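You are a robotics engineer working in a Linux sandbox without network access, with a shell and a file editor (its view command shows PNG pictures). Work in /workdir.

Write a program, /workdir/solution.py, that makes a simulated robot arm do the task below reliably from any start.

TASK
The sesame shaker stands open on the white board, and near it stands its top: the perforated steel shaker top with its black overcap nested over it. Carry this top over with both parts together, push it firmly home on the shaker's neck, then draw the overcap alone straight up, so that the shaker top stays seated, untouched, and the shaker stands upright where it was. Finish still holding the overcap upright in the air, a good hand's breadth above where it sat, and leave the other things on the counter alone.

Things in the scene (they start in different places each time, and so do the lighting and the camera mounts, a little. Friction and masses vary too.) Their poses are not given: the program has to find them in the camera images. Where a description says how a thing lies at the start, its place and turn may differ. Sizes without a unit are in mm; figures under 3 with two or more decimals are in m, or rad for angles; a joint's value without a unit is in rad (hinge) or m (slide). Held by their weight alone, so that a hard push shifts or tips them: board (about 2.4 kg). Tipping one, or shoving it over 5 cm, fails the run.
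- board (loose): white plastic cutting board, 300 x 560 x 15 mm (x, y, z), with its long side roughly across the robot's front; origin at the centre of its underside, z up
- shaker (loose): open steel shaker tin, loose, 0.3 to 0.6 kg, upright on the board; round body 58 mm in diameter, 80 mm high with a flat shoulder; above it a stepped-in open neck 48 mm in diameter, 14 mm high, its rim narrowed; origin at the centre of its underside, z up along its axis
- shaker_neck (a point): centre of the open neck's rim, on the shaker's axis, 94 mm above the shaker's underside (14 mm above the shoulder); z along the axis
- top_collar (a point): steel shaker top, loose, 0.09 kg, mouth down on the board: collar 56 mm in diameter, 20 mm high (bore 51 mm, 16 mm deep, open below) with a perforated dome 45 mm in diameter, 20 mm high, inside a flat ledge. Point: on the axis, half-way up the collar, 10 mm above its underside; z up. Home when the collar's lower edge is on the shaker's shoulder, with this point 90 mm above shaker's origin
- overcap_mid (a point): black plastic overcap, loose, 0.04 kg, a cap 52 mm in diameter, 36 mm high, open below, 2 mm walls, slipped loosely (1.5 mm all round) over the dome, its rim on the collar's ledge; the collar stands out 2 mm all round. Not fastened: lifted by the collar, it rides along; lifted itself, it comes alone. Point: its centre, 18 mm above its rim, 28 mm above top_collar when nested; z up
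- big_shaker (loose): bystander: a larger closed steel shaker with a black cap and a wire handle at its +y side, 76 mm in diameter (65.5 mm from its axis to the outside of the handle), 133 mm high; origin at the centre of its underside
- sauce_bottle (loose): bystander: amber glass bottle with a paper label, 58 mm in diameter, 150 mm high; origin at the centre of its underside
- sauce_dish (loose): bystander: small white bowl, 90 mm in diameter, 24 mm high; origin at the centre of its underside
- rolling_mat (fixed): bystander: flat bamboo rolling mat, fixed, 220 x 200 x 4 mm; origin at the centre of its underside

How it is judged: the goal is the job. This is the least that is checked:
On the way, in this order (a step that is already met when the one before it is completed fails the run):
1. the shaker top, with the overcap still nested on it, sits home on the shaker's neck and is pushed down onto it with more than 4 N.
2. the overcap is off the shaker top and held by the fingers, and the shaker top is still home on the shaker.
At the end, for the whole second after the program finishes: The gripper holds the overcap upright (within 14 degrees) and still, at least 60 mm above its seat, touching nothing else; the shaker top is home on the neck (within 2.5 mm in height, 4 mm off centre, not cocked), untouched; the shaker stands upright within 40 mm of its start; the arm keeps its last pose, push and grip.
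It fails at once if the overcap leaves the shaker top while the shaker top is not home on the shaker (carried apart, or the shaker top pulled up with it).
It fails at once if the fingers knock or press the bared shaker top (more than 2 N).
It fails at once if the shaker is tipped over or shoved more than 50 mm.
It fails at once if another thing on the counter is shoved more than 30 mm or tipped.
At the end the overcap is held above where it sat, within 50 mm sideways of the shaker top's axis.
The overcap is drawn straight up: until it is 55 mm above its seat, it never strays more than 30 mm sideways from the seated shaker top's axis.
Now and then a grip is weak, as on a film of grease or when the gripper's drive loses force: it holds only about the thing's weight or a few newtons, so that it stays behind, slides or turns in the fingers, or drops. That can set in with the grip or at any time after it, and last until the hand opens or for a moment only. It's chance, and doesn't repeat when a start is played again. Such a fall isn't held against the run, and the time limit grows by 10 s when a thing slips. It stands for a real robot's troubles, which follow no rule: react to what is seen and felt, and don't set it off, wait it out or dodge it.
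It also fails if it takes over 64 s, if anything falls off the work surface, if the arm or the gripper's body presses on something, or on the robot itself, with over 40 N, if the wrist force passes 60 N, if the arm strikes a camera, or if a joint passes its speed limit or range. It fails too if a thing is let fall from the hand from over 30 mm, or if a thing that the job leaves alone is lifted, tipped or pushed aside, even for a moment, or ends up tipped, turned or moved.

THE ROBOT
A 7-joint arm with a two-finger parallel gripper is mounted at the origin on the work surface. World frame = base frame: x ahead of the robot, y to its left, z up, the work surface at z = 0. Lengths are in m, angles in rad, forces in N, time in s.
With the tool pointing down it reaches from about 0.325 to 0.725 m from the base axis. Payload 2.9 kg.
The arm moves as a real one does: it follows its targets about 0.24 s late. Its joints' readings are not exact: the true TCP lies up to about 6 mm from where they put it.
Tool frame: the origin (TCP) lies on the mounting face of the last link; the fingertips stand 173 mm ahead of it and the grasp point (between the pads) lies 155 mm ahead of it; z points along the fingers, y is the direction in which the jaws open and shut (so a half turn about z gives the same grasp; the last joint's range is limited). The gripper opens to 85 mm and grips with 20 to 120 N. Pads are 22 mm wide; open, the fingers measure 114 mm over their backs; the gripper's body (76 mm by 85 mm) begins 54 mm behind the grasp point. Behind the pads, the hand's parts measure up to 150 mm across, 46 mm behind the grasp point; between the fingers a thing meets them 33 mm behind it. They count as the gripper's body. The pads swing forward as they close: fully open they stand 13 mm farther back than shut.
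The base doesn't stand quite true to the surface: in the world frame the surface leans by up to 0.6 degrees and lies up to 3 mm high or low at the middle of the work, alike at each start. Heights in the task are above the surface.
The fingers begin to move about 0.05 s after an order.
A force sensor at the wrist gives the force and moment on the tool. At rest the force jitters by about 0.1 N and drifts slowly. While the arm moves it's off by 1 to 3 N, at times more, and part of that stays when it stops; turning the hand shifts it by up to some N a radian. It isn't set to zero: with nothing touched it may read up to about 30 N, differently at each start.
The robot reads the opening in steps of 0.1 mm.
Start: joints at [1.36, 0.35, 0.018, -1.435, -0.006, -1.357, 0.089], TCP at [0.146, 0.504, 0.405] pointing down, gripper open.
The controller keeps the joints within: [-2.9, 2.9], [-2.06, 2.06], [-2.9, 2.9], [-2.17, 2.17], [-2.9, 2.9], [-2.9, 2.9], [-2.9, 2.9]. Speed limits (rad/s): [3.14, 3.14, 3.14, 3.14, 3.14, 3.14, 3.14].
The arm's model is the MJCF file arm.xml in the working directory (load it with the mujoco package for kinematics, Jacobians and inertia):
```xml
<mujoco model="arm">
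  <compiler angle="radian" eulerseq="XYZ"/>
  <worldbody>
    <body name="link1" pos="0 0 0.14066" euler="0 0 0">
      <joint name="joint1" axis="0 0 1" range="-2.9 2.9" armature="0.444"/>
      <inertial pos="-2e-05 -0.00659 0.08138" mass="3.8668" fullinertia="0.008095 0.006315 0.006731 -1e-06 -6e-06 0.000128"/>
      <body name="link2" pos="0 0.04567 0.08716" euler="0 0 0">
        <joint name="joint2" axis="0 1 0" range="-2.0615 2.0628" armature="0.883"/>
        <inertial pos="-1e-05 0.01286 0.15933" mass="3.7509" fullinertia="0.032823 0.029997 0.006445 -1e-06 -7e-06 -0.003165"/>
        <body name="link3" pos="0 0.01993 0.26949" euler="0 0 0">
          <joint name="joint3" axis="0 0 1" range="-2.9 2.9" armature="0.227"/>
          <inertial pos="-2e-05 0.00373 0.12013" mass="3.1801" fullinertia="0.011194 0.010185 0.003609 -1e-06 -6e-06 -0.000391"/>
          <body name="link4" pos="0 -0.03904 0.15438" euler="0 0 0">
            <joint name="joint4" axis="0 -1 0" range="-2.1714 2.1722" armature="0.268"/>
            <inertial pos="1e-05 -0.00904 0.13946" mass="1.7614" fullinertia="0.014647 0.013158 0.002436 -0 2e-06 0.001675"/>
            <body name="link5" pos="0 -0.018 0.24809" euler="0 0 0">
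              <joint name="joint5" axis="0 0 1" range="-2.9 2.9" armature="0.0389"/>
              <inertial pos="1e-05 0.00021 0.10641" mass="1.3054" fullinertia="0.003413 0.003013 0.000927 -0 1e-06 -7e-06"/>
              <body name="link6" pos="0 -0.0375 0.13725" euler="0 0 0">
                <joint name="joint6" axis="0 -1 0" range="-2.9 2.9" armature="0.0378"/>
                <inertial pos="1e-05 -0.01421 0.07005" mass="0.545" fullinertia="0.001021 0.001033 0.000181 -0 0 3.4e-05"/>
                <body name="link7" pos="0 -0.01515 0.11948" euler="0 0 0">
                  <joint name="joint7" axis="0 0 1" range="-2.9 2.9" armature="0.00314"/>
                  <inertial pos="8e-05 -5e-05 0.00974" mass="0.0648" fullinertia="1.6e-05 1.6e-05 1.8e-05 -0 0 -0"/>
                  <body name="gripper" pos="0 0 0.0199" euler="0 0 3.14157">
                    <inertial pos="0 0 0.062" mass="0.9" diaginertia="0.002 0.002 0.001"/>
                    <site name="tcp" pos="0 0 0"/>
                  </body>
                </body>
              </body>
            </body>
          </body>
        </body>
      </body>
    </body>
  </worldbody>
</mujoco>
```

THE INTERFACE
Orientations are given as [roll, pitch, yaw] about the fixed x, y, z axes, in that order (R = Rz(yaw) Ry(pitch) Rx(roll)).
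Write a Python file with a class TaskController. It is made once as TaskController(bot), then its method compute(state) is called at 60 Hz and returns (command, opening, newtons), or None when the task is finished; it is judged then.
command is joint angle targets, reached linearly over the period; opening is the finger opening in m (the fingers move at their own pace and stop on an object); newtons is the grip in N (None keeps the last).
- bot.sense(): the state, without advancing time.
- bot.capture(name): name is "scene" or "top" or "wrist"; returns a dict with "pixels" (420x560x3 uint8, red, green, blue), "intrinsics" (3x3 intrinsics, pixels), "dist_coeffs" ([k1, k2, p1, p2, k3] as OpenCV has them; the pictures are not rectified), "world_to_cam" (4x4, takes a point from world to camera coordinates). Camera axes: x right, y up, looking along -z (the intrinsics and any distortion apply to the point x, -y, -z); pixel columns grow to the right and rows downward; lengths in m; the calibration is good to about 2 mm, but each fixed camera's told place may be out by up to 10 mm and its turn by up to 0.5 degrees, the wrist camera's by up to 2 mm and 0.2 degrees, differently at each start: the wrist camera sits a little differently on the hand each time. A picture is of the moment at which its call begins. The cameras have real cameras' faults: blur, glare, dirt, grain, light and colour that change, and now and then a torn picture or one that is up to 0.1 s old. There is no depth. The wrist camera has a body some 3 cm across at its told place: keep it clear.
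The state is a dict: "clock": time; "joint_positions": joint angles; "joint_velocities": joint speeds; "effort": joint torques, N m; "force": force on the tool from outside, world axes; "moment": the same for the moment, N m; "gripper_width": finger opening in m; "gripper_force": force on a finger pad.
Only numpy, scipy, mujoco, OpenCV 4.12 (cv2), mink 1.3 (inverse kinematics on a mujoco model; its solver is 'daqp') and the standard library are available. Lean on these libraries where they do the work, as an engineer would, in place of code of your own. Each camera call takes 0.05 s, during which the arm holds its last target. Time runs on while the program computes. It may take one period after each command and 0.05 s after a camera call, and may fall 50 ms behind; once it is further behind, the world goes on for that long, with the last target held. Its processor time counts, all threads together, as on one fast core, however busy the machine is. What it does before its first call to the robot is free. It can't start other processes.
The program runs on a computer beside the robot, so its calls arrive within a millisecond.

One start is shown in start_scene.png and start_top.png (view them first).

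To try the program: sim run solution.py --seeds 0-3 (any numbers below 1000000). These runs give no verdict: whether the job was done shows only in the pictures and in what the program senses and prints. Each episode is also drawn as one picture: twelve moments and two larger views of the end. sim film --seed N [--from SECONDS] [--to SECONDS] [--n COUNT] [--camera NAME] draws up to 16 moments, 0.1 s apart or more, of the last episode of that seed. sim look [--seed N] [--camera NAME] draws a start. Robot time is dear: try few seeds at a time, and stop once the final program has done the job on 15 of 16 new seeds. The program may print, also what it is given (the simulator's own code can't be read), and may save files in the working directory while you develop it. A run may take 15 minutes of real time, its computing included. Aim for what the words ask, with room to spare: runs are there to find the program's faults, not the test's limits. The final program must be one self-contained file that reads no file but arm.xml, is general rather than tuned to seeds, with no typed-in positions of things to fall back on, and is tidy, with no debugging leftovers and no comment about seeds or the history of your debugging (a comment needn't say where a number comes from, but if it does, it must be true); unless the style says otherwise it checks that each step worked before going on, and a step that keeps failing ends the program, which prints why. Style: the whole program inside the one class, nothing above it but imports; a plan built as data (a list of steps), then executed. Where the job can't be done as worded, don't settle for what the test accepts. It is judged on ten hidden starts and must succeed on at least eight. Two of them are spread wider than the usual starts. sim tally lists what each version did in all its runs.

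View /workdir/start_scene.png

View /workdir/start_top.png

```bash
cd /workdir; ls -la; sim --help; sim run --help; sim look --help; sim film --help; nproc; python -V
```

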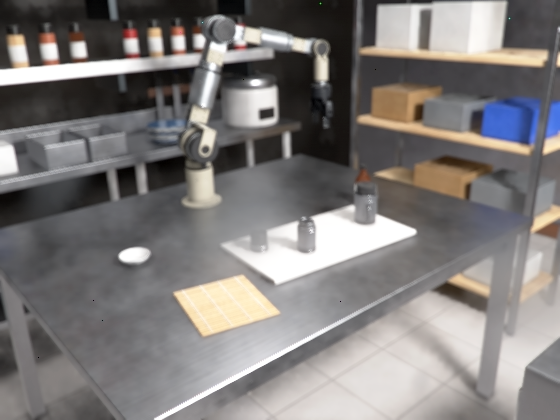

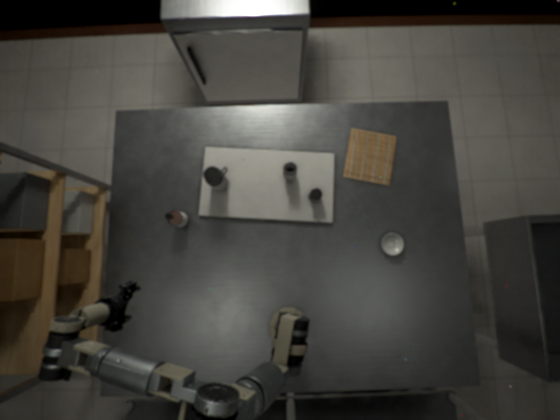

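```text
total 492
drwxr-xr-x  3 agent agent   4096 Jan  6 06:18 .
drwxr-xr-x 23 root  root    4096 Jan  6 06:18 ..
-rw-r--r--  1 agent agent   2413 Jan  1  1970 arm.xml
drwxr-xr-x  2 agent agent   4096 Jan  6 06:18 pics
-rw-r--r--  1 agent agent 249285 Jan  1  1970 start_scene.png
-rw-r--r--  1 agent agent 234753 Jan  1  1970 start_top.png
usage: sim [-h] {run,look,film,tally} ...

positional arguments:
  {run,look,film,tally}

options:
  -h, --help            show this help message and exit
usage: sim run [-h] [--seeds SEEDS] [--film] program

positional arguments:
  program

options:
  -h, --help     show this help message and exit
  --seeds SEEDS
  --film
usage: sim look [-h] [--seed SEED] [--camera CAMERA]

options:
  -h, --help       show this help message and exit
  --seed SEED
  --camera CAMERA
usage: sim film [-h] [--seed SEED] [--from START] [--to STOP] [--n N]
                [--camera CAMERA]

options:
  -h, --help       show this help message and exit
  --seed SEED
  --from START
  --to STOP
  --n N
  --camera CAMERA
4
Python 3.13.15
```

```bash
cd /workdir; for s in 0 1 2 3 4 5; do sim look --seed $s --camera top; done; sim look --seed 0 --camera wrist; ls pics; sim tally
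```

```text
picture: /workdir/pics/look_1.png
picture: /workdir/pics/look_2.png
picture: /workdir/pics/look_3.png
picture: /workdir/pics/look_4.png
picture: /workdir/pics/look_5.png
picture: /workdir/pics/look_6.png
picture: /workdir/pics/look_7.png
look_1.png
look_2.png
look_3.png
look_4.png
look_5.png
look_6.png
look_7.png
no runs yet
```

```bash
cd /workdir; python -c "
import cv2,numpy as np
im=[cv2.imread(f'pics/look_{i}.png') for i in range(1,8)]
print([i.shape for i in im])
cv2.imwrite('m.png',np.vstack([np.hstack(im[:3]),np.hstack(im[3:6])]))
"
```

View /workdir/m.png

View /workdir/pics/look_7.png

```text
[(420, 560, 3), (420, 560, 3), (420, 560, 3), (420, 560, 3), (420, 560, 3), (420, 560, 3), (420, 560, 3)]
```

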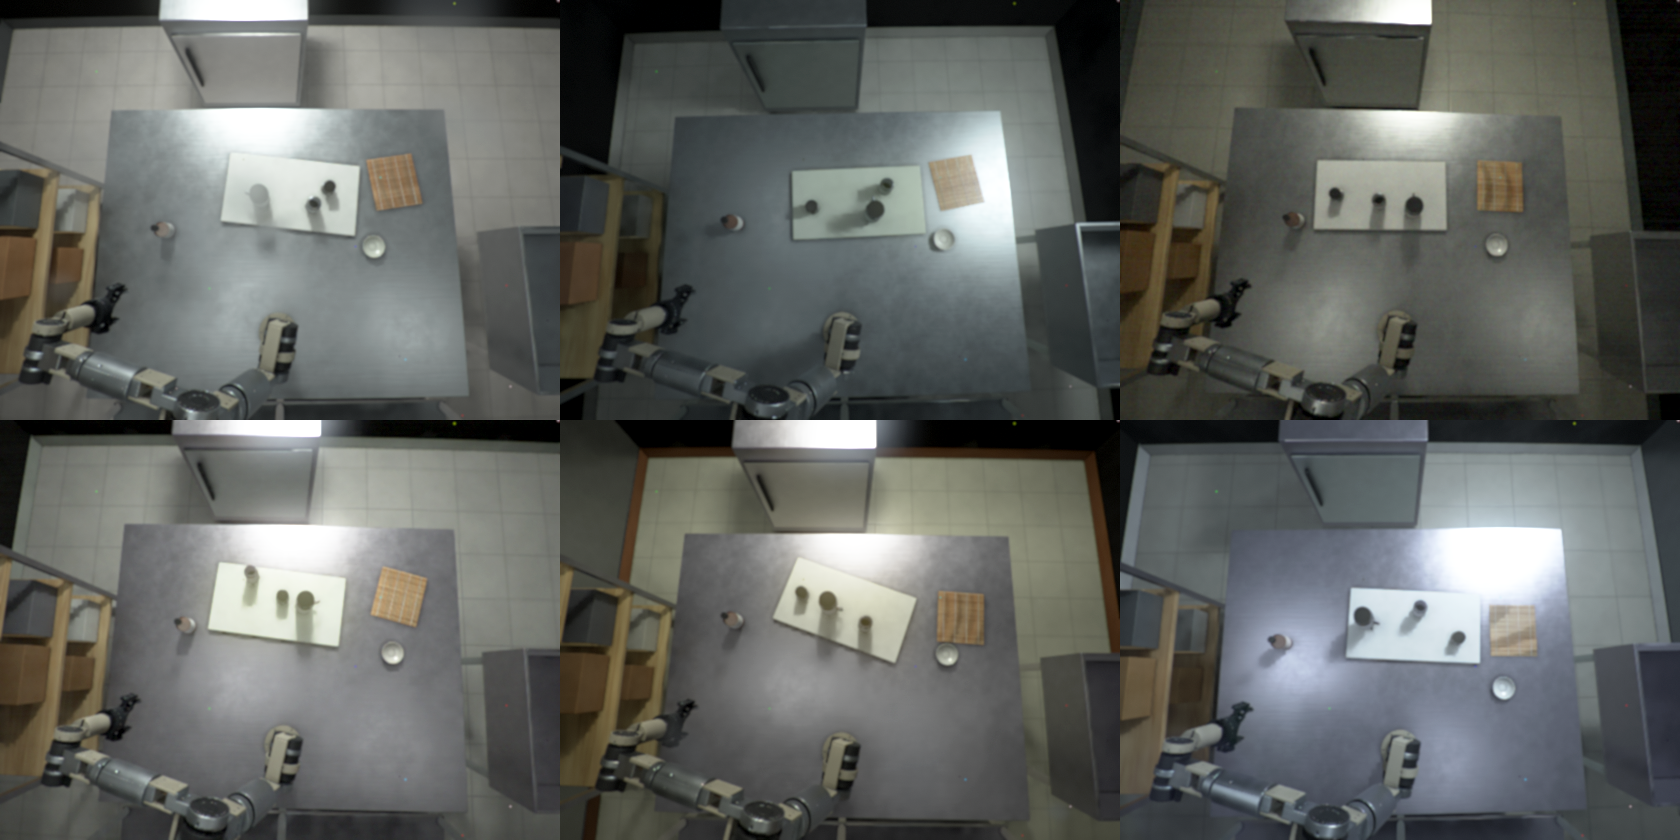

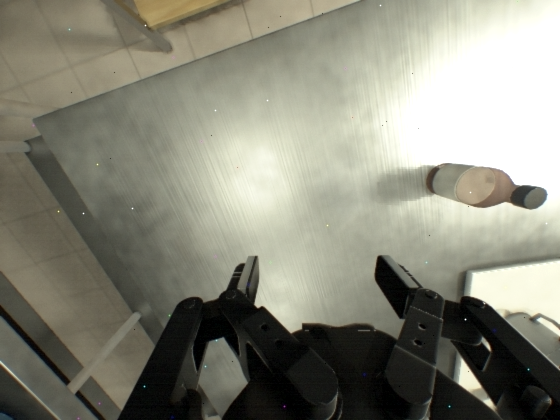

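```bash
cd /workdir; mkdir -p dev; cat > dev/p0.py <<'E'
import numpy as np, mujoco, cv2, pickle
class TaskController:
    def __init__(s,bot):
        s.bot=bot
        s.m=mujoco.MjModel.from_xml_path('arm.xml'); s.d=mujoco.MjData(s.m)
    def compute(s,st):
        np.set_printoptions(precision=4,suppress=True)
        print(st)
        s.d.qpos[:]=st['joint_positions']; mujoco.mj_kinematics(s.m,s.d)
        T=np.eye(4);T[:3,:3]=s.d.site_xmat[0].reshape(3,3);T[:3,3]=s.d.site_xpos[0]
        print(T)
        for n in ['scene','top','wrist']:
            c=s.bot.capture(n)
            print(n,c.keys(),c['intrinsics'],c['dist_coeffs'],np.linalg.inv(c['world_to_cam']),sep='\n')
        print(np.linalg.inv(T)@np.linalg.inv(c['world_to_cam']))
        return None
E
sim run dev/p0.py --seeds 0-1
```

```text
seed 0: ran (1.45 s)
  peaks (forces smoothed over 0.04 s; joint_speed as a share of its limit): {'wrist_N': 0.01, 'joint_speed': 0.0}
  printed:
    {'clock': 0.0, 'joint_positions': array([ 1.3601,  0.3498,  0.0223, -1.4348, -0.0061, -1.3564,  0.0906]), 'joint_velocities': array([-0.0023, -0.0018, -0.0019,  0.001 ,  0.0004,  0.0032,  0.0006]), 'effort': array([ -0.0972, -34.9263,  -1.1735,  17.2763,  -2.0829,  -0.0216,
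             0.0041]), 'force': array([  3.1061,   6.0053, -10.0612]), 'moment': array([ 0.1526, -0.1891, -0.0669]), 'gripper_force': 0.0, 'gripper_width': 0.085384}
    [[ 0.2753  0.9613 -0.0015  0.1441]
     [ 0.9613 -0.2753  0.001   0.5052]
     [ 0.0006 -0.0017 -1.      0.4044]
     [ 0.      0.      0.      1.    ]]
    scene
    dict_keys(['pixels', 'intrinsics', 'dist_coeffs', 'world_to_cam'])
    [[539.5833   0.     279.5   ]
     [  0.     539.5833 209.5   ]
     [  0.       0.       1.    ]]
    [0. 0. 0. 0. 0.]
    [[ 0.649  -0.2723  0.7104  1.6906]
     [ 0.7608  0.2391 -0.6034 -1.047 ]
     [-0.0055  0.932   0.3623  0.7213]
     [ 0.      0.      0.      1.    ]]
    top
    dict_keys(['pixels', 'intrinsics', 'dist_coeffs', 'world_to_cam'])
    [[292.25   0.   284.25]
     [  0.   292.25 210.75]
     [  0.     0.     1.  ]]
    [-0.0207  0.      0.      0.      0.    ]
    [[-0.0101  0.9892 -0.1459  0.3138]
     [-0.9999 -0.0085  0.0119 -0.0125]
     [ 0.0105  0.146   0.9892  1.2222]
     [ 0.      0.      0.      1.    ]]
    wrist
    dict_keys(['pixels', 'intrinsics', 'dist_coeffs', 'world_to_cam'])
    [[203.399    0.     287.7339]
     [  0.     203.3229 213.5962]
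     [  0.       0.       1.    ]]
    [0. 0. 0. 0. 0.]
    [[ 0.9614  0.2599  0.0901  0.1466]
     [-0.2751  0.9101  0.3099  0.592 ]
     [-0.0014 -0.3227  0.9465  0.373 ]
     [ 0.      0.      0.      1.    ]]
    [[ 0.0003  0.9463  0.3232  0.0841]
     [ 1.     -0.0002 -0.0003 -0.0214]
     [-0.0003  0.3232 -0.9463  0.0315]
     [ 0.      0.      0.      1.    ]]
seed 1: ran (1.45 s)
  peaks (forces smoothed over 0.04 s; joint_speed as a share of its limit): {'wrist_N': 0.01, 'joint_speed': 0.0}
  printed:
    {'clock': 0.0, 'joint_positions': array([ 1.3601,  0.3498,  0.0223, -1.4348, -0.0061, -1.3564,  0.0906]), 'joint_velocities': array([-0.0019, -0.0009,  0.0024,  0.0029,  0.0007,  0.0015,  0.0012]), 'effort': array([ -0.0966, -34.9218,  -1.1714,  17.2816,  -2.0789,  -0.0199,
             0.0041]), 'force': array([ 0.9041, -5.6997, -2.5937]), 'moment': array([-0.0636,  0.0142, -0.063 ]), 'gripper_force': 0.0, 'gripper_width': 0.085384}
    [[ 0.2753  0.9613 -0.0015  0.1441]
     [ 0.9613 -0.2753  0.001   0.5052]
     [ 0.0006 -0.0017 -1.      0.4044]
     [ 0.      0.      0.      1.    ]]
    scene
    dict_keys(['pixels', 'intrinsics', 'dist_coeffs', 'world_to_cam'])
    [[539.5833   0.     279.5   ]
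     [  0.     539.5833 209.5   ]
     [  0.       0.       1.    ]]
    [0. 0. 0. 0. 0.]
    [[ 0.6544 -0.2623  0.7092  1.6949]
     [ 0.7561  0.2256 -0.6143 -1.0676]
     [ 0.0012  0.9382  0.346   0.6793]
     [ 0.      0.      0.      1.    ]]
    top
    dict_keys(['pixels', 'intrinsics', 'dist_coeffs', 'world_to_cam'])
    [[292.25   0.   284.25]
     [  0.   292.25 210.75]
     [  0.     0.     1.  ]]
    [-0.0207  0.      0.      0.      0.    ]
    [[-0.0198  0.9877 -0.155   0.2914]
     [-0.9998 -0.0192  0.0055 -0.0003]
     [ 0.0024  0.155   0.9879  1.2401]
     [ 0.      0.      0.      1.    ]]
    wrist
    dict_keys(['pixels', 'intrinsics', 'dist_coeffs', 'world_to_cam'])
    [[203.399    0.     287.7339]
     [  0.     203.3229 213.5962]
     [  0.       0.       1.    ]]
    [0. 0. 0. 0. 0.]
    [[ 0.9614  0.2599  0.0901  0.1466]
     [-0.2751  0.9101  0.3099  0.592 ]
     [-0.0014 -0.3227  0.9465  0.373 ]
     [ 0.      0.      0.      1.    ]]
    [[ 0.0003  0.9463  0.3232  0.0841]
     [ 1.     -0.0002 -0.0003 -0.0214]
     [-0.0003  0.3232 -0.9463  0.0315]
     [ 0.      0.      0.      1.    ]]
2 run
```

```bash
cd /workdir; mkdir -p data; cat > dev/p1.py <<'E'
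import numpy as np, mujoco, cv2, pickle, mink, time
from scipy.spatial.transform import Rotation as Rot
class TaskController:
    def __init__(s,bot):
        s.bot=bot
        s.m=mujoco.MjModel.from_xml_path('arm.xml'); s.cfg=mink.Configuration(s.m)
        s.task=mink.FrameTask('tcp','site',1.0,0.5,lm_damping=1e-3)
        s.post=mink.PostureTask(s.m,cost=np.array([0,0,.02,0,0,0,0])); s.post.set_target(np.zeros(7))
        s.g=None; s.shots=[]; s.log=[]
    def ik(s,p,yaw):
        R=Rot.from_euler('xyz',[np.pi,0,yaw]).as_matrix()
        s.task.set_target(mink.SE3.from_rotation_and_translation(mink.SO3.from_matrix(R),p))
        for i in range(2):
            s.cfg.integrate_inplace(mink.solve_ik(s.cfg,[s.task,s.post],1.0,'daqp',1e-6),1.0)
        return s.cfg.q.copy()
    def move(s,goal,T,wait=.6):
        a=s.pose.copy(); goal=np.array(goal); n=int(T*60)
        for i in range(1,n+1):
            u=i/n; u=u**3*(10-15*u+6*u*u)
            s.pose=a+(goal-a)*u; s.q=s.ik(s.pose[:3],s.pose[3]); yield
        for i in range(int(wait*60)): yield
    def shot(s,n):
        c=s.bot.capture(n); c['name']=n; c['st']=s.st; s.shots.append(c)
    def run(s):
        s.q=s.st['joint_positions'].copy(); s.cfg.update(s.q)
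        T=s.cfg.get_transform_frame_to_world('tcp','site').as_matrix()
        s.pose=np.r_[T[:3,3],np.arctan2(T[1,0],T[0,0])]
        s.shot('top'); s.shot('scene')
        yield from s.move([.48,.15,.42,0],2.0); s.shot('wrist')
        yield from s.move([.48,-.15,.42,0],1.4); s.shot('wrist')
        yield from s.move([.5,-.12,.35,0],.7); s.shot('wrist')
        yield from s.move([.5,.12,.35,0],1.2); s.shot('wrist')
        pickle.dump((s.shots,s.log),open('data/a_%d.pkl'%int(time.time()*10),'wb'))
    def compute(s,st):
        s.st=st
        if s.g is None: s.g=s.run()
        try: next(s.g)
        except StopIteration: return None
        s.log.append((st,s.q.copy(),s.pose.copy()))
        return s.q,0.085,None
E
sim run dev/p1.py --seeds 0-4; ls data pics
```

```text
seed 0: ran (9.3 s)
  peaks (forces smoothed over 0.04 s; joint_speed as a share of its limit): {'wrist_N': 2.08, 'joint_speed': 0.31}
seed 1: ran (9.3 s)
  peaks (forces smoothed over 0.04 s; joint_speed as a share of its limit): {'wrist_N': 2.08, 'joint_speed': 0.31}
seed 2: ran (9.3 s)
  peaks (forces smoothed over 0.04 s; joint_speed as a share of its limit): {'wrist_N': 2.08, 'joint_speed': 0.31}
seed 3: ran (9.3 s)
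  peaks (forces smoothed over 0.04 s; joint_speed as a share of its limit): {'wrist_N': 2.08, 'joint_speed': 0.31}
seed 4: ran (9.3 s)
  peaks (forces smoothed over 0.04 s; joint_speed as a share of its limit): {'wrist_N': 2.07, 'joint_speed': 0.31}
seed 0 drawn, picture: /workdir/pics/film_7_0.png
seed 1 drawn, picture: /workdir/pics/film_7_1.png
seed 2 drawn, picture: /workdir/pics/film_7_2.png
seed 3 drawn, picture: /workdir/pics/film_7_3.png
seed 4 drawn, picture: /workdir/pics/film_7_4.png
5 run
data:
a_17992164954.pkl
a_17992164955.pkl
a_17992165130.pkl

pics:
film_7_0.png
film_7_1.png
film_7_2.png
film_7_3.png
film_7_4.png
look_1.png
look_2.png
look_3.png
look_4.png
look_5.png
look_6.png
look_7.png
```

```bash
cd /workdir; python -c "
import cv2,numpy as np,pickle,glob
rows=[]
for f in sorted(glob.glob('data/a_*')):
    try: sh,log=pickle.load(open(f,'rb'))
    except Exception as e: print(f,e); continue
    rows.append(np.hstack([sh[i]['pixels'][:,:,::-1] for i in (2,4,5)]))
    print([c['st']['clock'] for c in sh])
    for c in sh[2:]:
        k=[l for l in log if l[0]['clock']<=c['st']['clock']][-2]
        print(np.round(k[1],3),np.round(c['st']['joint_positions']-k[1],4))
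cv2.imwrite('m.png',np.vstack(rows))
"
```

View /workdir/m.png

View /workdir/pics/film_7_3.png

```text
[0.0, 0.0, 2.7, 4.75, 6.1, 7.95]
[ 0.391  0.294 -0.    -1.47   0.    -1.377  0.391] [ 0.0002 -0.0003  0.0022 -0.0003  0.0002  0.0002 -0.0001]
[-0.215  0.294 -0.    -1.47  -0.    -1.377 -0.215] [ 0.0035 -0.0003  0.0027 -0.0003  0.0005  0.0002 -0.0003]
[-0.15   0.365  0.    -1.562  0.    -1.214 -0.15 ] [-0.0003 -0.0003 -0.0002  0.0004  0.0004 -0.0005 -0.0001]
[ 0.321  0.365  0.    -1.562  0.    -1.214  0.321] [-0.0016 -0.0002 -0.0002 -0.0006  0.0005  0.0006  0.0003]
[0.0, 0.0, 2.7, 4.75, 6.1, 7.95]
[ 0.391  0.294 -0.    -1.47   0.    -1.377  0.391] [ 0.0002 -0.0003  0.0022 -0.0003  0.0002  0.0002 -0.0001]
[-0.215  0.294 -0.    -1.47  -0.    -1.377 -0.215] [ 0.0035 -0.0003  0.0027 -0.0003  0.0005  0.0002 -0.0003]
[-0.15   0.365  0.    -1.562  0.    -1.214 -0.15 ] [-0.0003 -0.0003 -0.0002  0.0004  0.0004 -0.0005 -0.0001]
[ 0.321  0.365  0.    -1.562  0.    -1.214  0.321] [-0.0016 -0.0002 -0.0002 -0.0006  0.0005  0.0006  0.0003]
[0.0, 0.0, 2.7, 4.75, 6.1, 7.95]
[ 0.391  0.294 -0.    -1.47   0.    -1.377  0.391] [ 0.0002 -0.0003  0.0023 -0.0003  0.0002  0.0002 -0.0001]
[-0.215  0.294 -0.    -1.47  -0.    -1.377 -0.215] [ 0.0035 -0.0003  0.0027 -0.0003  0.0005  0.0002 -0.0003]
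[-0.15   0.365  0.    -1.562  0.    -1.214 -0.15 ] [-0.0003 -0.0003 -0.0002  0.0004  0.0004 -0.0005 -0.0001]
[ 0.321  0.365  0.    -1.562  0.    -1.214  0.321] [-0.0016 -0.0002 -0.0002 -0.0006  0.0005  0.0006  0.0003]
```

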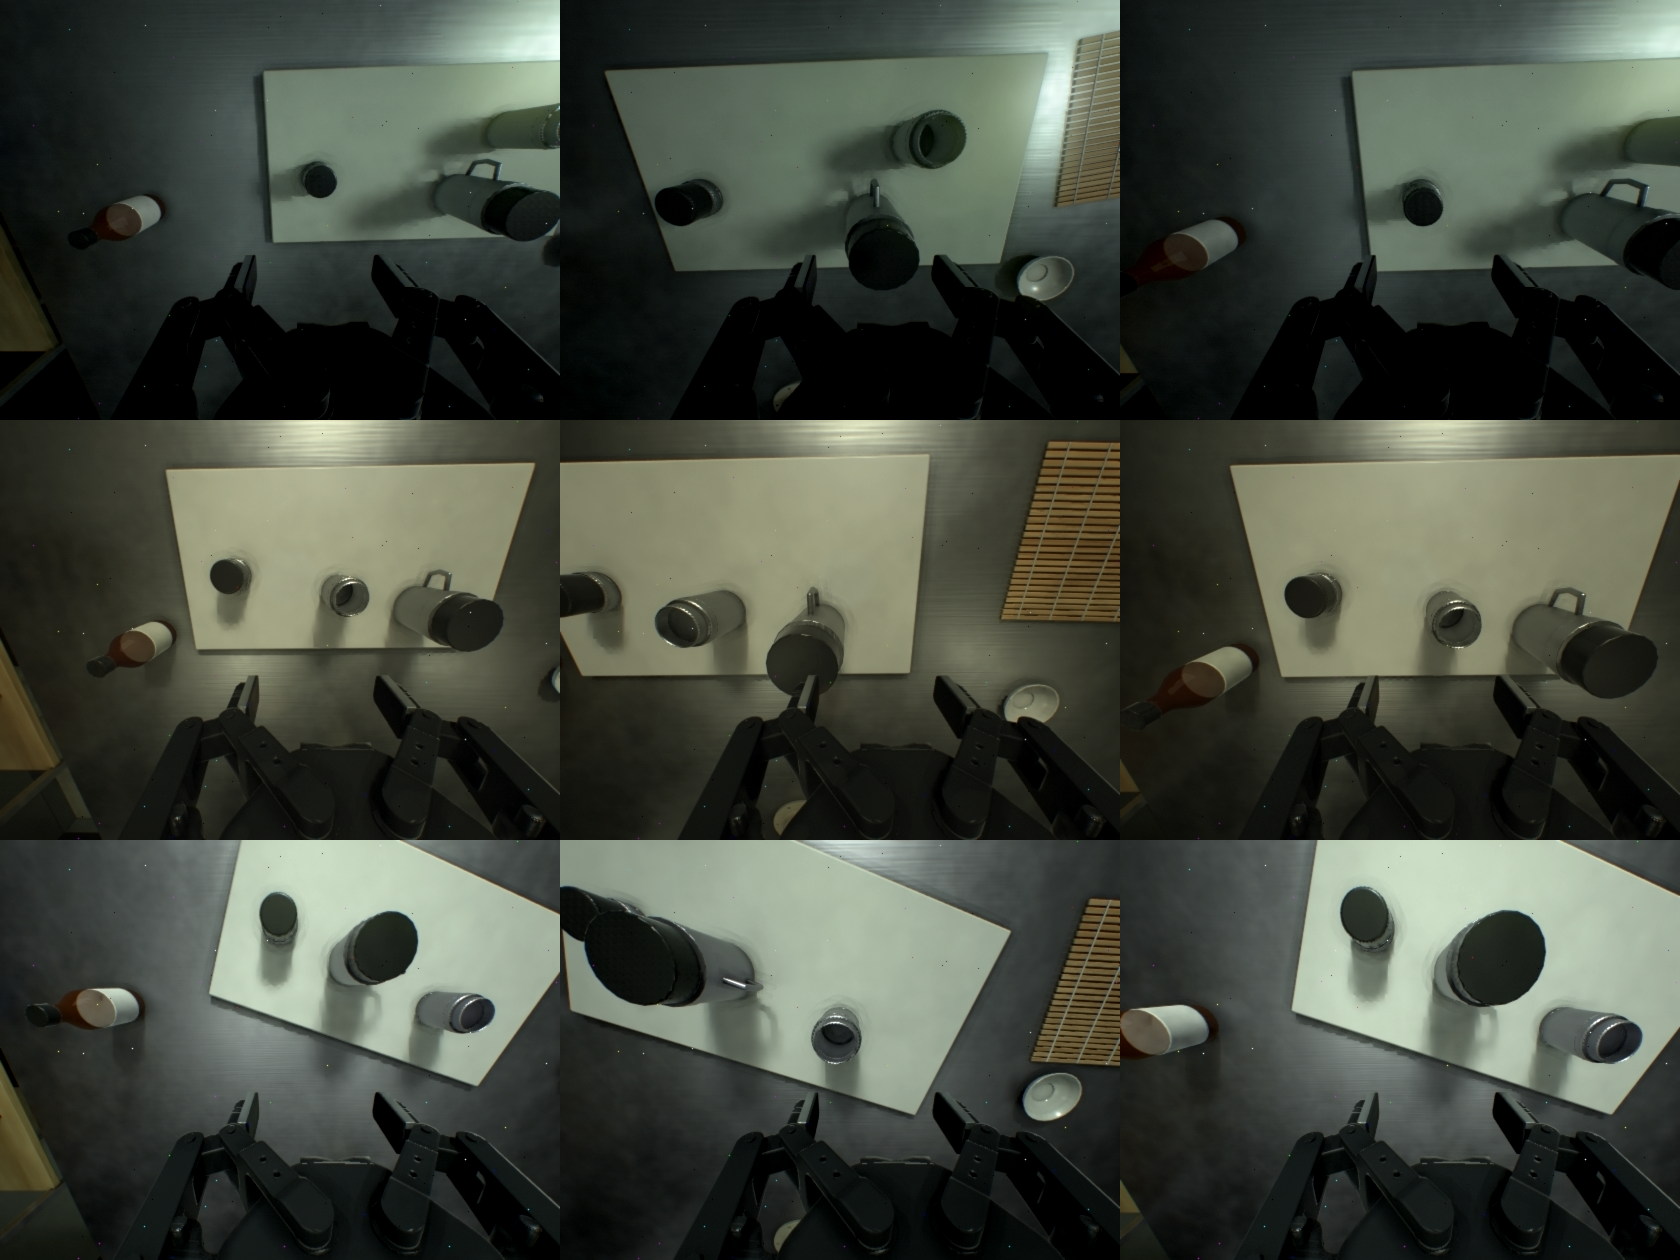

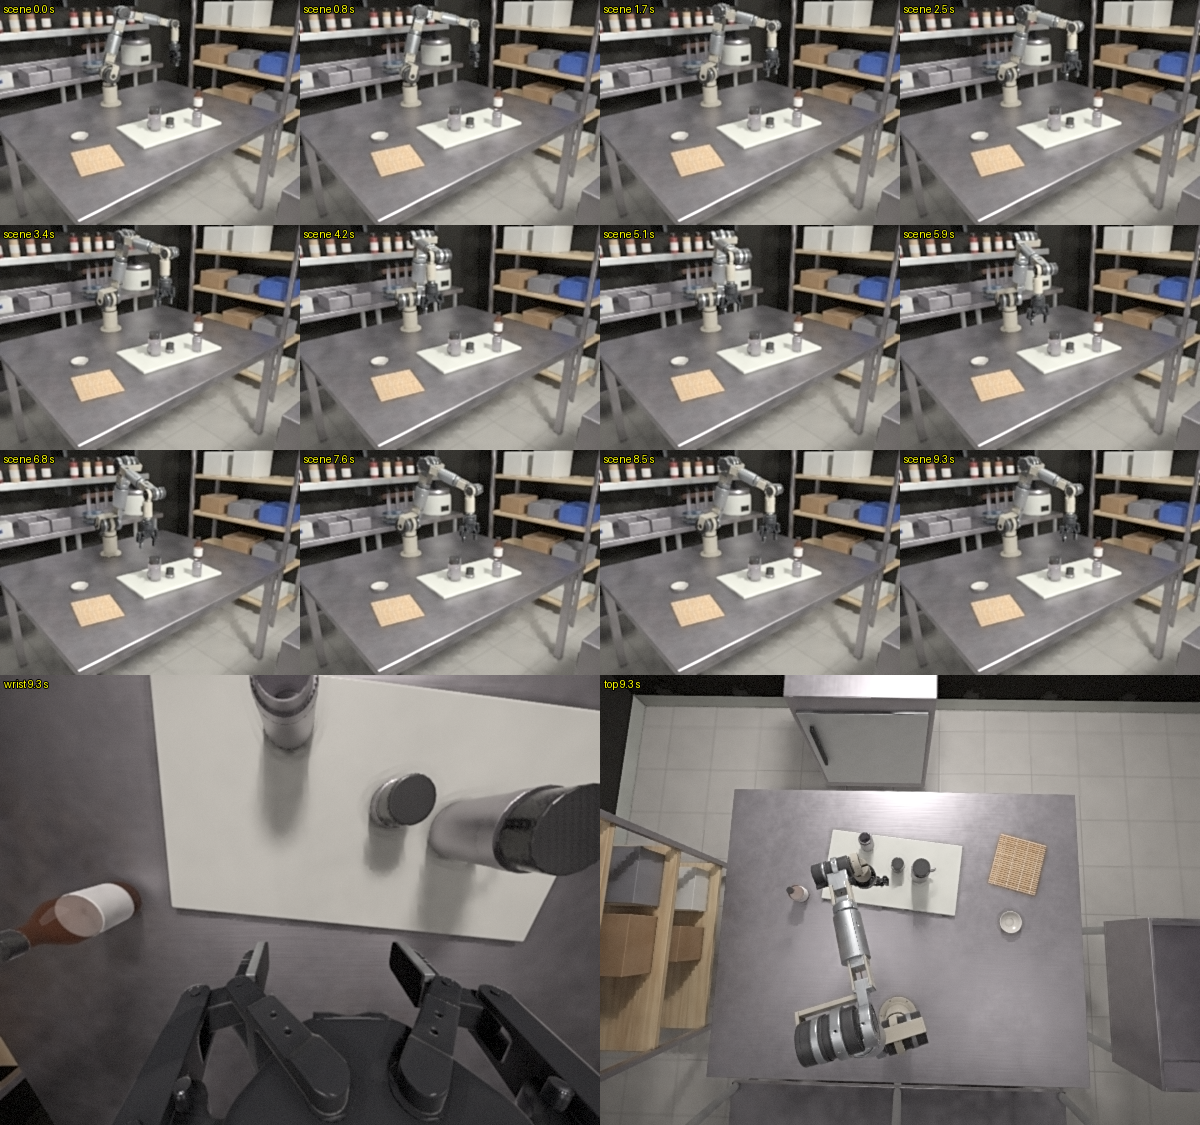

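```bash
cd /workdir; python -c "
import cv2,numpy as np,pickle,glob
fs=sorted(glob.glob('data/a_*'))
D=[pickle.load(open(f,'rb'))[0] for f in fs]
def crop(c,x,y,w=180,h=140): 
    im=c['pixels'][y:y+h,x:x+w,::-1]; im=(255*(im/255.)**.7).astype(np.uint8)
    return cv2.resize(im,None,fx=4,fy=4,interpolation=cv2.INTER_CUBIC)
cv2.imwrite('m.png',np.vstack([np.hstack([crop(D[1][5],380,150),crop(D[1][4],20,130)]),np.hstack([crop(D[2][5],200,30),crop(D[2][5],380,120)])]))
"
```

View /workdir/m.png

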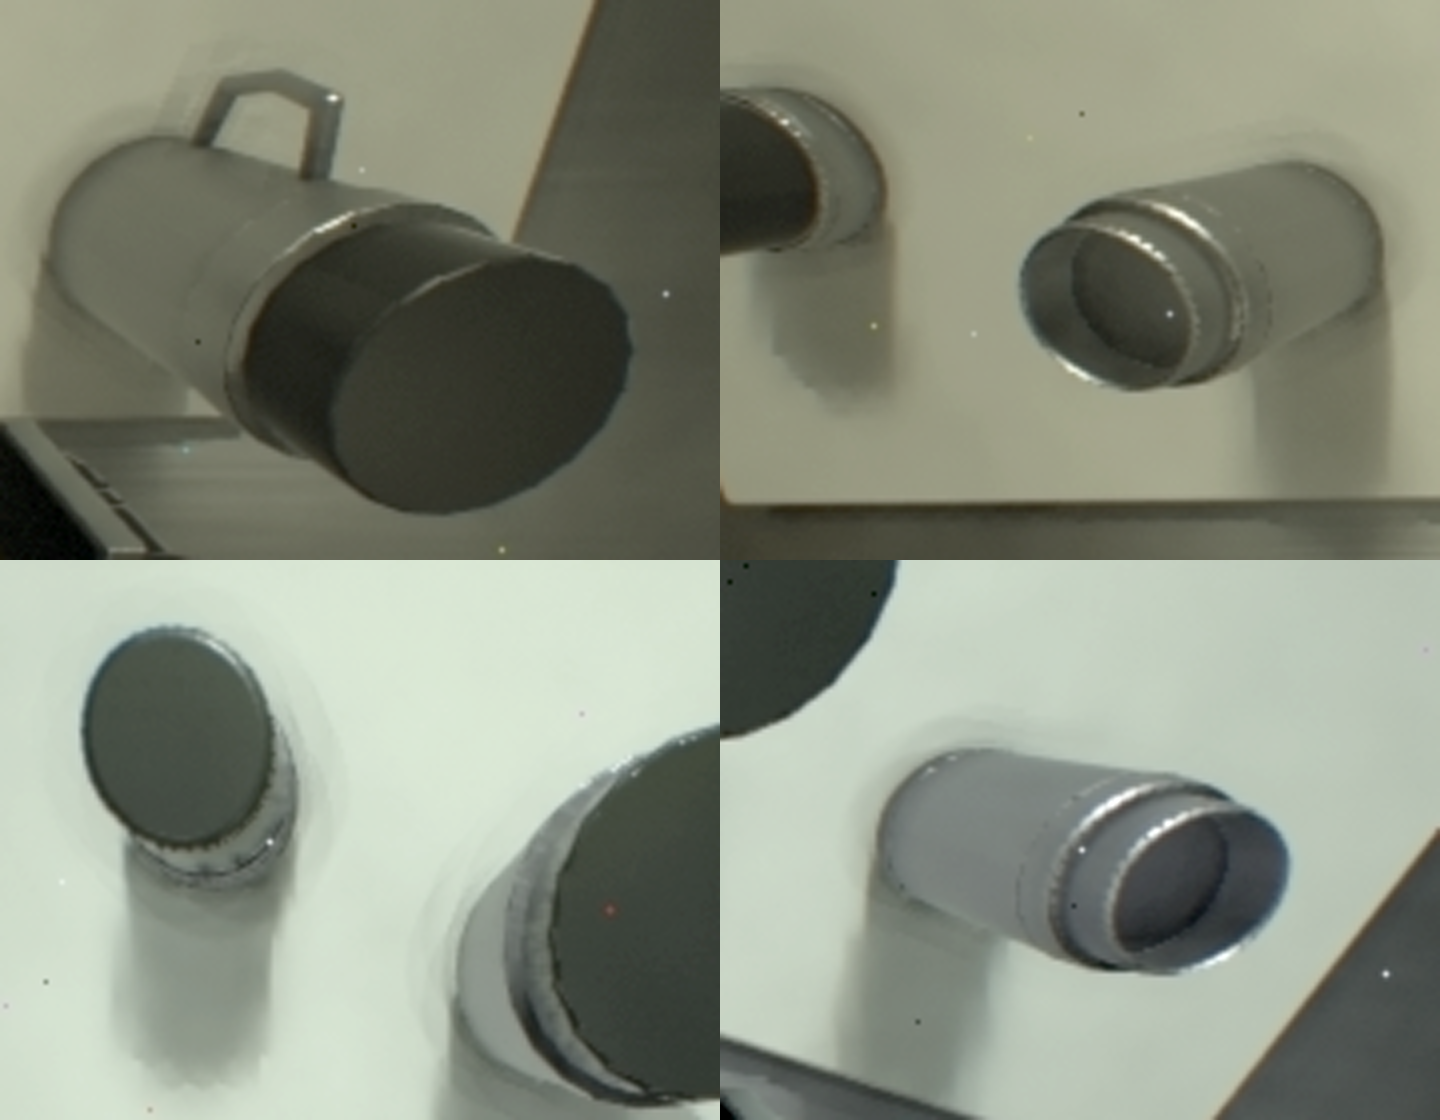

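```bash
cd /workdir; cat > dev/v.py <<'E'
import cv2, numpy as np, pickle, glob, time
from scipy.ndimage import map_coordinates
from scipy.optimize import least_squares
from scipy.spatial.transform import Rotation
SH={'top':[(.028,0,.020),(.026,.020,.056)],'shaker':[(.029,0,.080),(.0235,.080,.094)],'big':[(.038,0,.103),(.035,.103,.133)]}
def mkview(c):
    K=np.array(c['intrinsics']); g=cv2.cvtColor(c['pixels'],cv2.COLOR_RGB2GRAY)
    med=cv2.medianBlur(g,3); g=np.where(cv2.absdiff(g,med)>25,med,g)
    g=cv2.undistort(g,K,np.array(c['dist_coeffs'])).astype(np.float32)
    W=np.array(c['world_to_cam'])
    P=K@np.diag([1,-1,-1])@W[:3]
    valid=np.ones(g.shape,bool)
    if c['name']=='wrist': valid[255:]=False
    return dict(g=g,P=P,eye=np.linalg.inv(W)[:3,3],valid=valid,c=c)
def proj(v,p):
    h=p@v['P'][:,:3].T+v['P'][:,3]
    return h[...,:2]/np.maximum(h[...,2:],1e-3)
def pn(v,p,t):
    a=proj(v,p); d=proj(v,p+1e-3*t)-a
    d/=np.linalg.norm(d,axis=-1,keepdims=True)+1e-9
    return a,np.stack([-d[...,1],d[...,0]],-1)
def outline(shape,eye,n):
    # eye (N,3) in the thing's frame
    az=np.arctan2(eye[:,1],eye[:,0])[:,None]; d=np.hypot(eye[:,0],eye[:,1])[:,None]
    P=[];T=[];S=[];V=[]
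    ang=(np.arange(n)+.5)*2*np.pi/n-np.pi
    for k,(r,z0,z1) in enumerate(shape):
        side=np.arccos(np.minimum(r/d,1))
        a=az+ang; c,s=np.cos(a),np.sin(a); near=np.abs(ang)<side
        for z in (z0,z1):
            P.append(np.stack([r*c,r*s,0*c+z],-1));T.append(np.stack([-s,c,0*c],-1))
            S.append(~near if z==z1 else near&(k==0)); V.append(near|(z==z1))
        m=max(1,int((z1-z0)*n/(4*np.pi*r))); zz=z0+(np.arange(m)+.5)*(z1-z0)/m
        for sg in (1,-1):
            a=az+sg*side+0*zz
            P.append(np.stack([r*np.cos(a),r*np.sin(a),0*a+zz],-1));T.append(np.stack([0*a,0*a,0*a+sg],-1))
            S.append(np.ones(a.shape,bool));V.append((d>1.3*r)&S[-1])
    P,T,S,V=[np.concatenate(x,1) for x in (P,T,S,V)]
    ray=eye[:,None]-P
    t=-(P[...,:2]*ray[...,:2]).sum(-1)/((ray[...,:2]**2).sum(-1)+1e-12)
    for r,z0,z1 in shape:
        t0=(z0-P[...,2])/ray[...,2];t1=(z1-P[...,2])/ray[...,2]
        tt=np.clip(t,t0,t1)
        hit=np.linalg.norm(P[...,:2]+tt[...,None]*ray[...,:2],axis=-1)<r-3e-4
        V&=~(hit&(tt>1e-4)); S&=~(hit&(tt<-1e-4))
    return P,T,S,V
def field(v,sig):
    if sig not in v:
        L=cv2.GaussianBlur(np.log(v['g']+15),(0,0),sig)
        G=np.dstack([cv2.Sobel(L,-1,1,0),cv2.Sobel(L,-1,0,1)])/8
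        G/=np.linalg.norm(G,axis=-1,keepdims=True)+.025/sig
        v[sig]=G*v['valid'][...,None]
    return v[sig]
def along(v,p,t,sig):
    a,n=pn(v,p,t)
    G=cv2.remap(field(v,sig),a.astype(np.float32),None,cv2.INTER_LINEAR)
    return (G*n).sum(-1)
def score(views,shape,pos,sig,n=16):
    tot=0
    for v in views:
        P,T,S,V=outline(shape,v['eye']-pos,n)
        e=along(v,P+pos[:,None],T,sig)
        tot=tot+(np.where(S,e,.5*np.abs(e))*V).sum(1)/V.sum(1)
    return tot/len(views)
def board(v):
    u=np.linspace(-.9,.9,12); 
    pts=[];tan=[]
    for a,b,t in (((.15,0),(0,.28),(0,1)),((-.15,0),(0,.28),(0,-1)),((0,.28),(.15,0),(-1,0)),((0,-.28),(.15,0),(1,0))):
        pts+= [np.r_[np.array(a)+k*np.array(b),0] for k in u]; tan+=[np.r_[t,0]]*len(u)
    pts=np.array(pts,np.float32);tan=np.array(tan,np.float32)
    g=np.mgrid[.3:.8:.012,-.35:.35:.012,.015:.016].reshape(3,-1).T.astype(np.float32)
    best=(-9,)
    for yaw in np.arange(-.8,.81,.05):
        R=Rotation.from_euler('z',yaw).as_matrix()
        s=-along(v,g[:,None]+pts@R.T,tan@R.T,2.).mean(1)
        i=s.argmax()
        if s[i]>best[0]: best=(s[i],g[i],yaw)
    return best
def draw(v,shape,pos,im,col,sc=1,R=np.eye(3)):
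    P,T,S,V=outline(shape,((v['eye']-pos)@R)[None],64)
    a=proj(v,P[V]@R.T+pos)
    for p,s in zip(a,S[V]): cv2.circle(im,tuple(np.round(((p+.5)*sc-.5)*16).astype(int).tolist()),8,col if s else (255,255,0),-1,cv2.LINE_AA,4)
if __name__=='__main__':
  rows=[]
  for f in sorted(glob.glob('data/a_*')):
    sh,log=pickle.load(open(f,'rb')); V=[mkview(c) for c in sh]
    t=time.process_time(); b=board(V[0]); print(b,time.process_time()-t)
    g=np.mgrid[-.14:.14:.006,-.27:.27:.006,0:1].reshape(3,-1).T@Rotation.from_euler('z',b[2]).as_matrix().T+b[1]
    ims=[v['c']['pixels'][:,:,::-1].copy() for v in V]
    for k,shape in SH.items():
        t=time.process_time(); s=score([V[0],V[2],V[3]],shape,g,2.); t=time.process_time()-t
        out=[]
        for j in range(3):
            i=s.argmax(); p=g[i]; s0=s[i]
            gg=np.mgrid[-.006:.0061:.0015,-.006:.0061:.0015,-.006:.0061:.003].reshape(3,-1).T+p
            s2=score([V[0],V[2],V[3]],shape,gg,1.,32); out.append((np.round(gg[s2.argmax()],4),round(s0,2),round(s2.max(),2)))
            s[np.linalg.norm(g-p,axis=1)<.03]=-1
        print(k,round(t,2),*out)
        for v,im in zip(V,ims): draw(v,shape,out[0][0],im,(0,0,255))
    rows.append(np.hstack([ims[0],ims[2],ims[5]]))
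  cv2.imwrite('m.png',np.vstack(rows))
E
OMP_NUM_THREADS=1 python dev/v.py
```

View /workdir/m.png

```text
(np.float64(0.7079937511694304), array([ 0.528, -0.062,  0.015], dtype=float32), np.float64(6.661338147750939e-16)) 0.969429401
top 0.7 (array([0.5065, 0.1255, 0.009 ]), np.float64(0.64), np.float64(0.58)) (array([ 0.586, -0.182,  0.012]), np.float64(0.52), np.float64(0.45)) (array([ 0.4675, -0.1175,  0.009 ]), np.float64(0.4), np.float64(0.3))
shaker 0.47 (array([ 0.5875, -0.1835,  0.012 ]), np.float64(0.49), np.float64(0.43)) (array([0.505, 0.127, 0.009]), np.float64(0.47), np.float64(0.41)) (array([ 0.4675, -0.119 ,  0.021 ]), np.float64(0.43), np.float64(0.34))
big 0.45 (array([ 0.478 , -0.1325,  0.015 ]), np.float64(0.58), np.float64(0.51)) (array([0.496, 0.133, 0.009]), np.float64(0.32), np.float64(0.27)) (array([ 0.5725, -0.176 ,  0.009 ]), np.float64(0.3), np.float64(0.24))
(np.float64(0.8294632834485619), array([0.564, 0.082, 0.015], dtype=float32), np.float64(6.661338147750939e-16)) 0.7836448679999997
top 0.41 (array([0.547, 0.262, 0.015]), np.float64(0.61), np.float64(0.54)) (array([0.517, 0.073, 0.015]), np.float64(0.43), np.float64(0.36)) (array([0.5215, 0.097 , 0.021 ]), np.float64(0.38), np.float64(0.31))
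shaker 0.44 (array([0.52  , 0.0835, 0.015 ]), np.float64(0.54), np.float64(0.49)) (array([0.547 , 0.2575, 0.009 ]), np.float64(0.48), np.float64(0.41)) (array([ 0.505, -0.062,  0.021]), np.float64(0.41), np.float64(0.34))
big 0.6 (array([ 0.493, -0.056,  0.015]), np.float64(0.56), np.float64(0.52)) (array([0.511, 0.082, 0.009]), np.float64(0.34), np.float64(0.29)) (array([ 0.514, -0.062,  0.009]), np.float64(0.34), np.float64(0.3))
(np.float64(0.7475543051171751), array([ 0.588, -0.002,  0.015], dtype=float32), np.float64(-0.34999999999999964)) 1.0605866579999992
top 0.4 (array([0.6525, 0.1862, 0.012 ]), np.float64(0.5), np.float64(0.46)) (array([ 0.5233, -0.0893,  0.009 ]), np.float64(0.47), np.float64(0.37)) (array([0.6073, 0.0577, 0.021 ]), np.float64(0.41), np.float64(0.33))
shaker 0.42 (array([ 0.523 , -0.0838,  0.012 ]), np.float64(0.54), np.float64(0.49)) (array([0.6437, 0.1832, 0.009 ]), np.float64(0.39), np.float64(0.34)) (array([0.6014, 0.0622, 0.009 ]), np.float64(0.37), np.float64(0.29))
big 0.42 (array([0.5995, 0.0689, 0.012 ]), np.float64(0.52), np.float64(0.49)) (array([ 0.5138, -0.0844,  0.009 ]), np.float64(0.38), np.float64(0.3)) (array([0.5768, 0.0618, 0.012 ]), np.float64(0.3), np.float64(0.26))
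```

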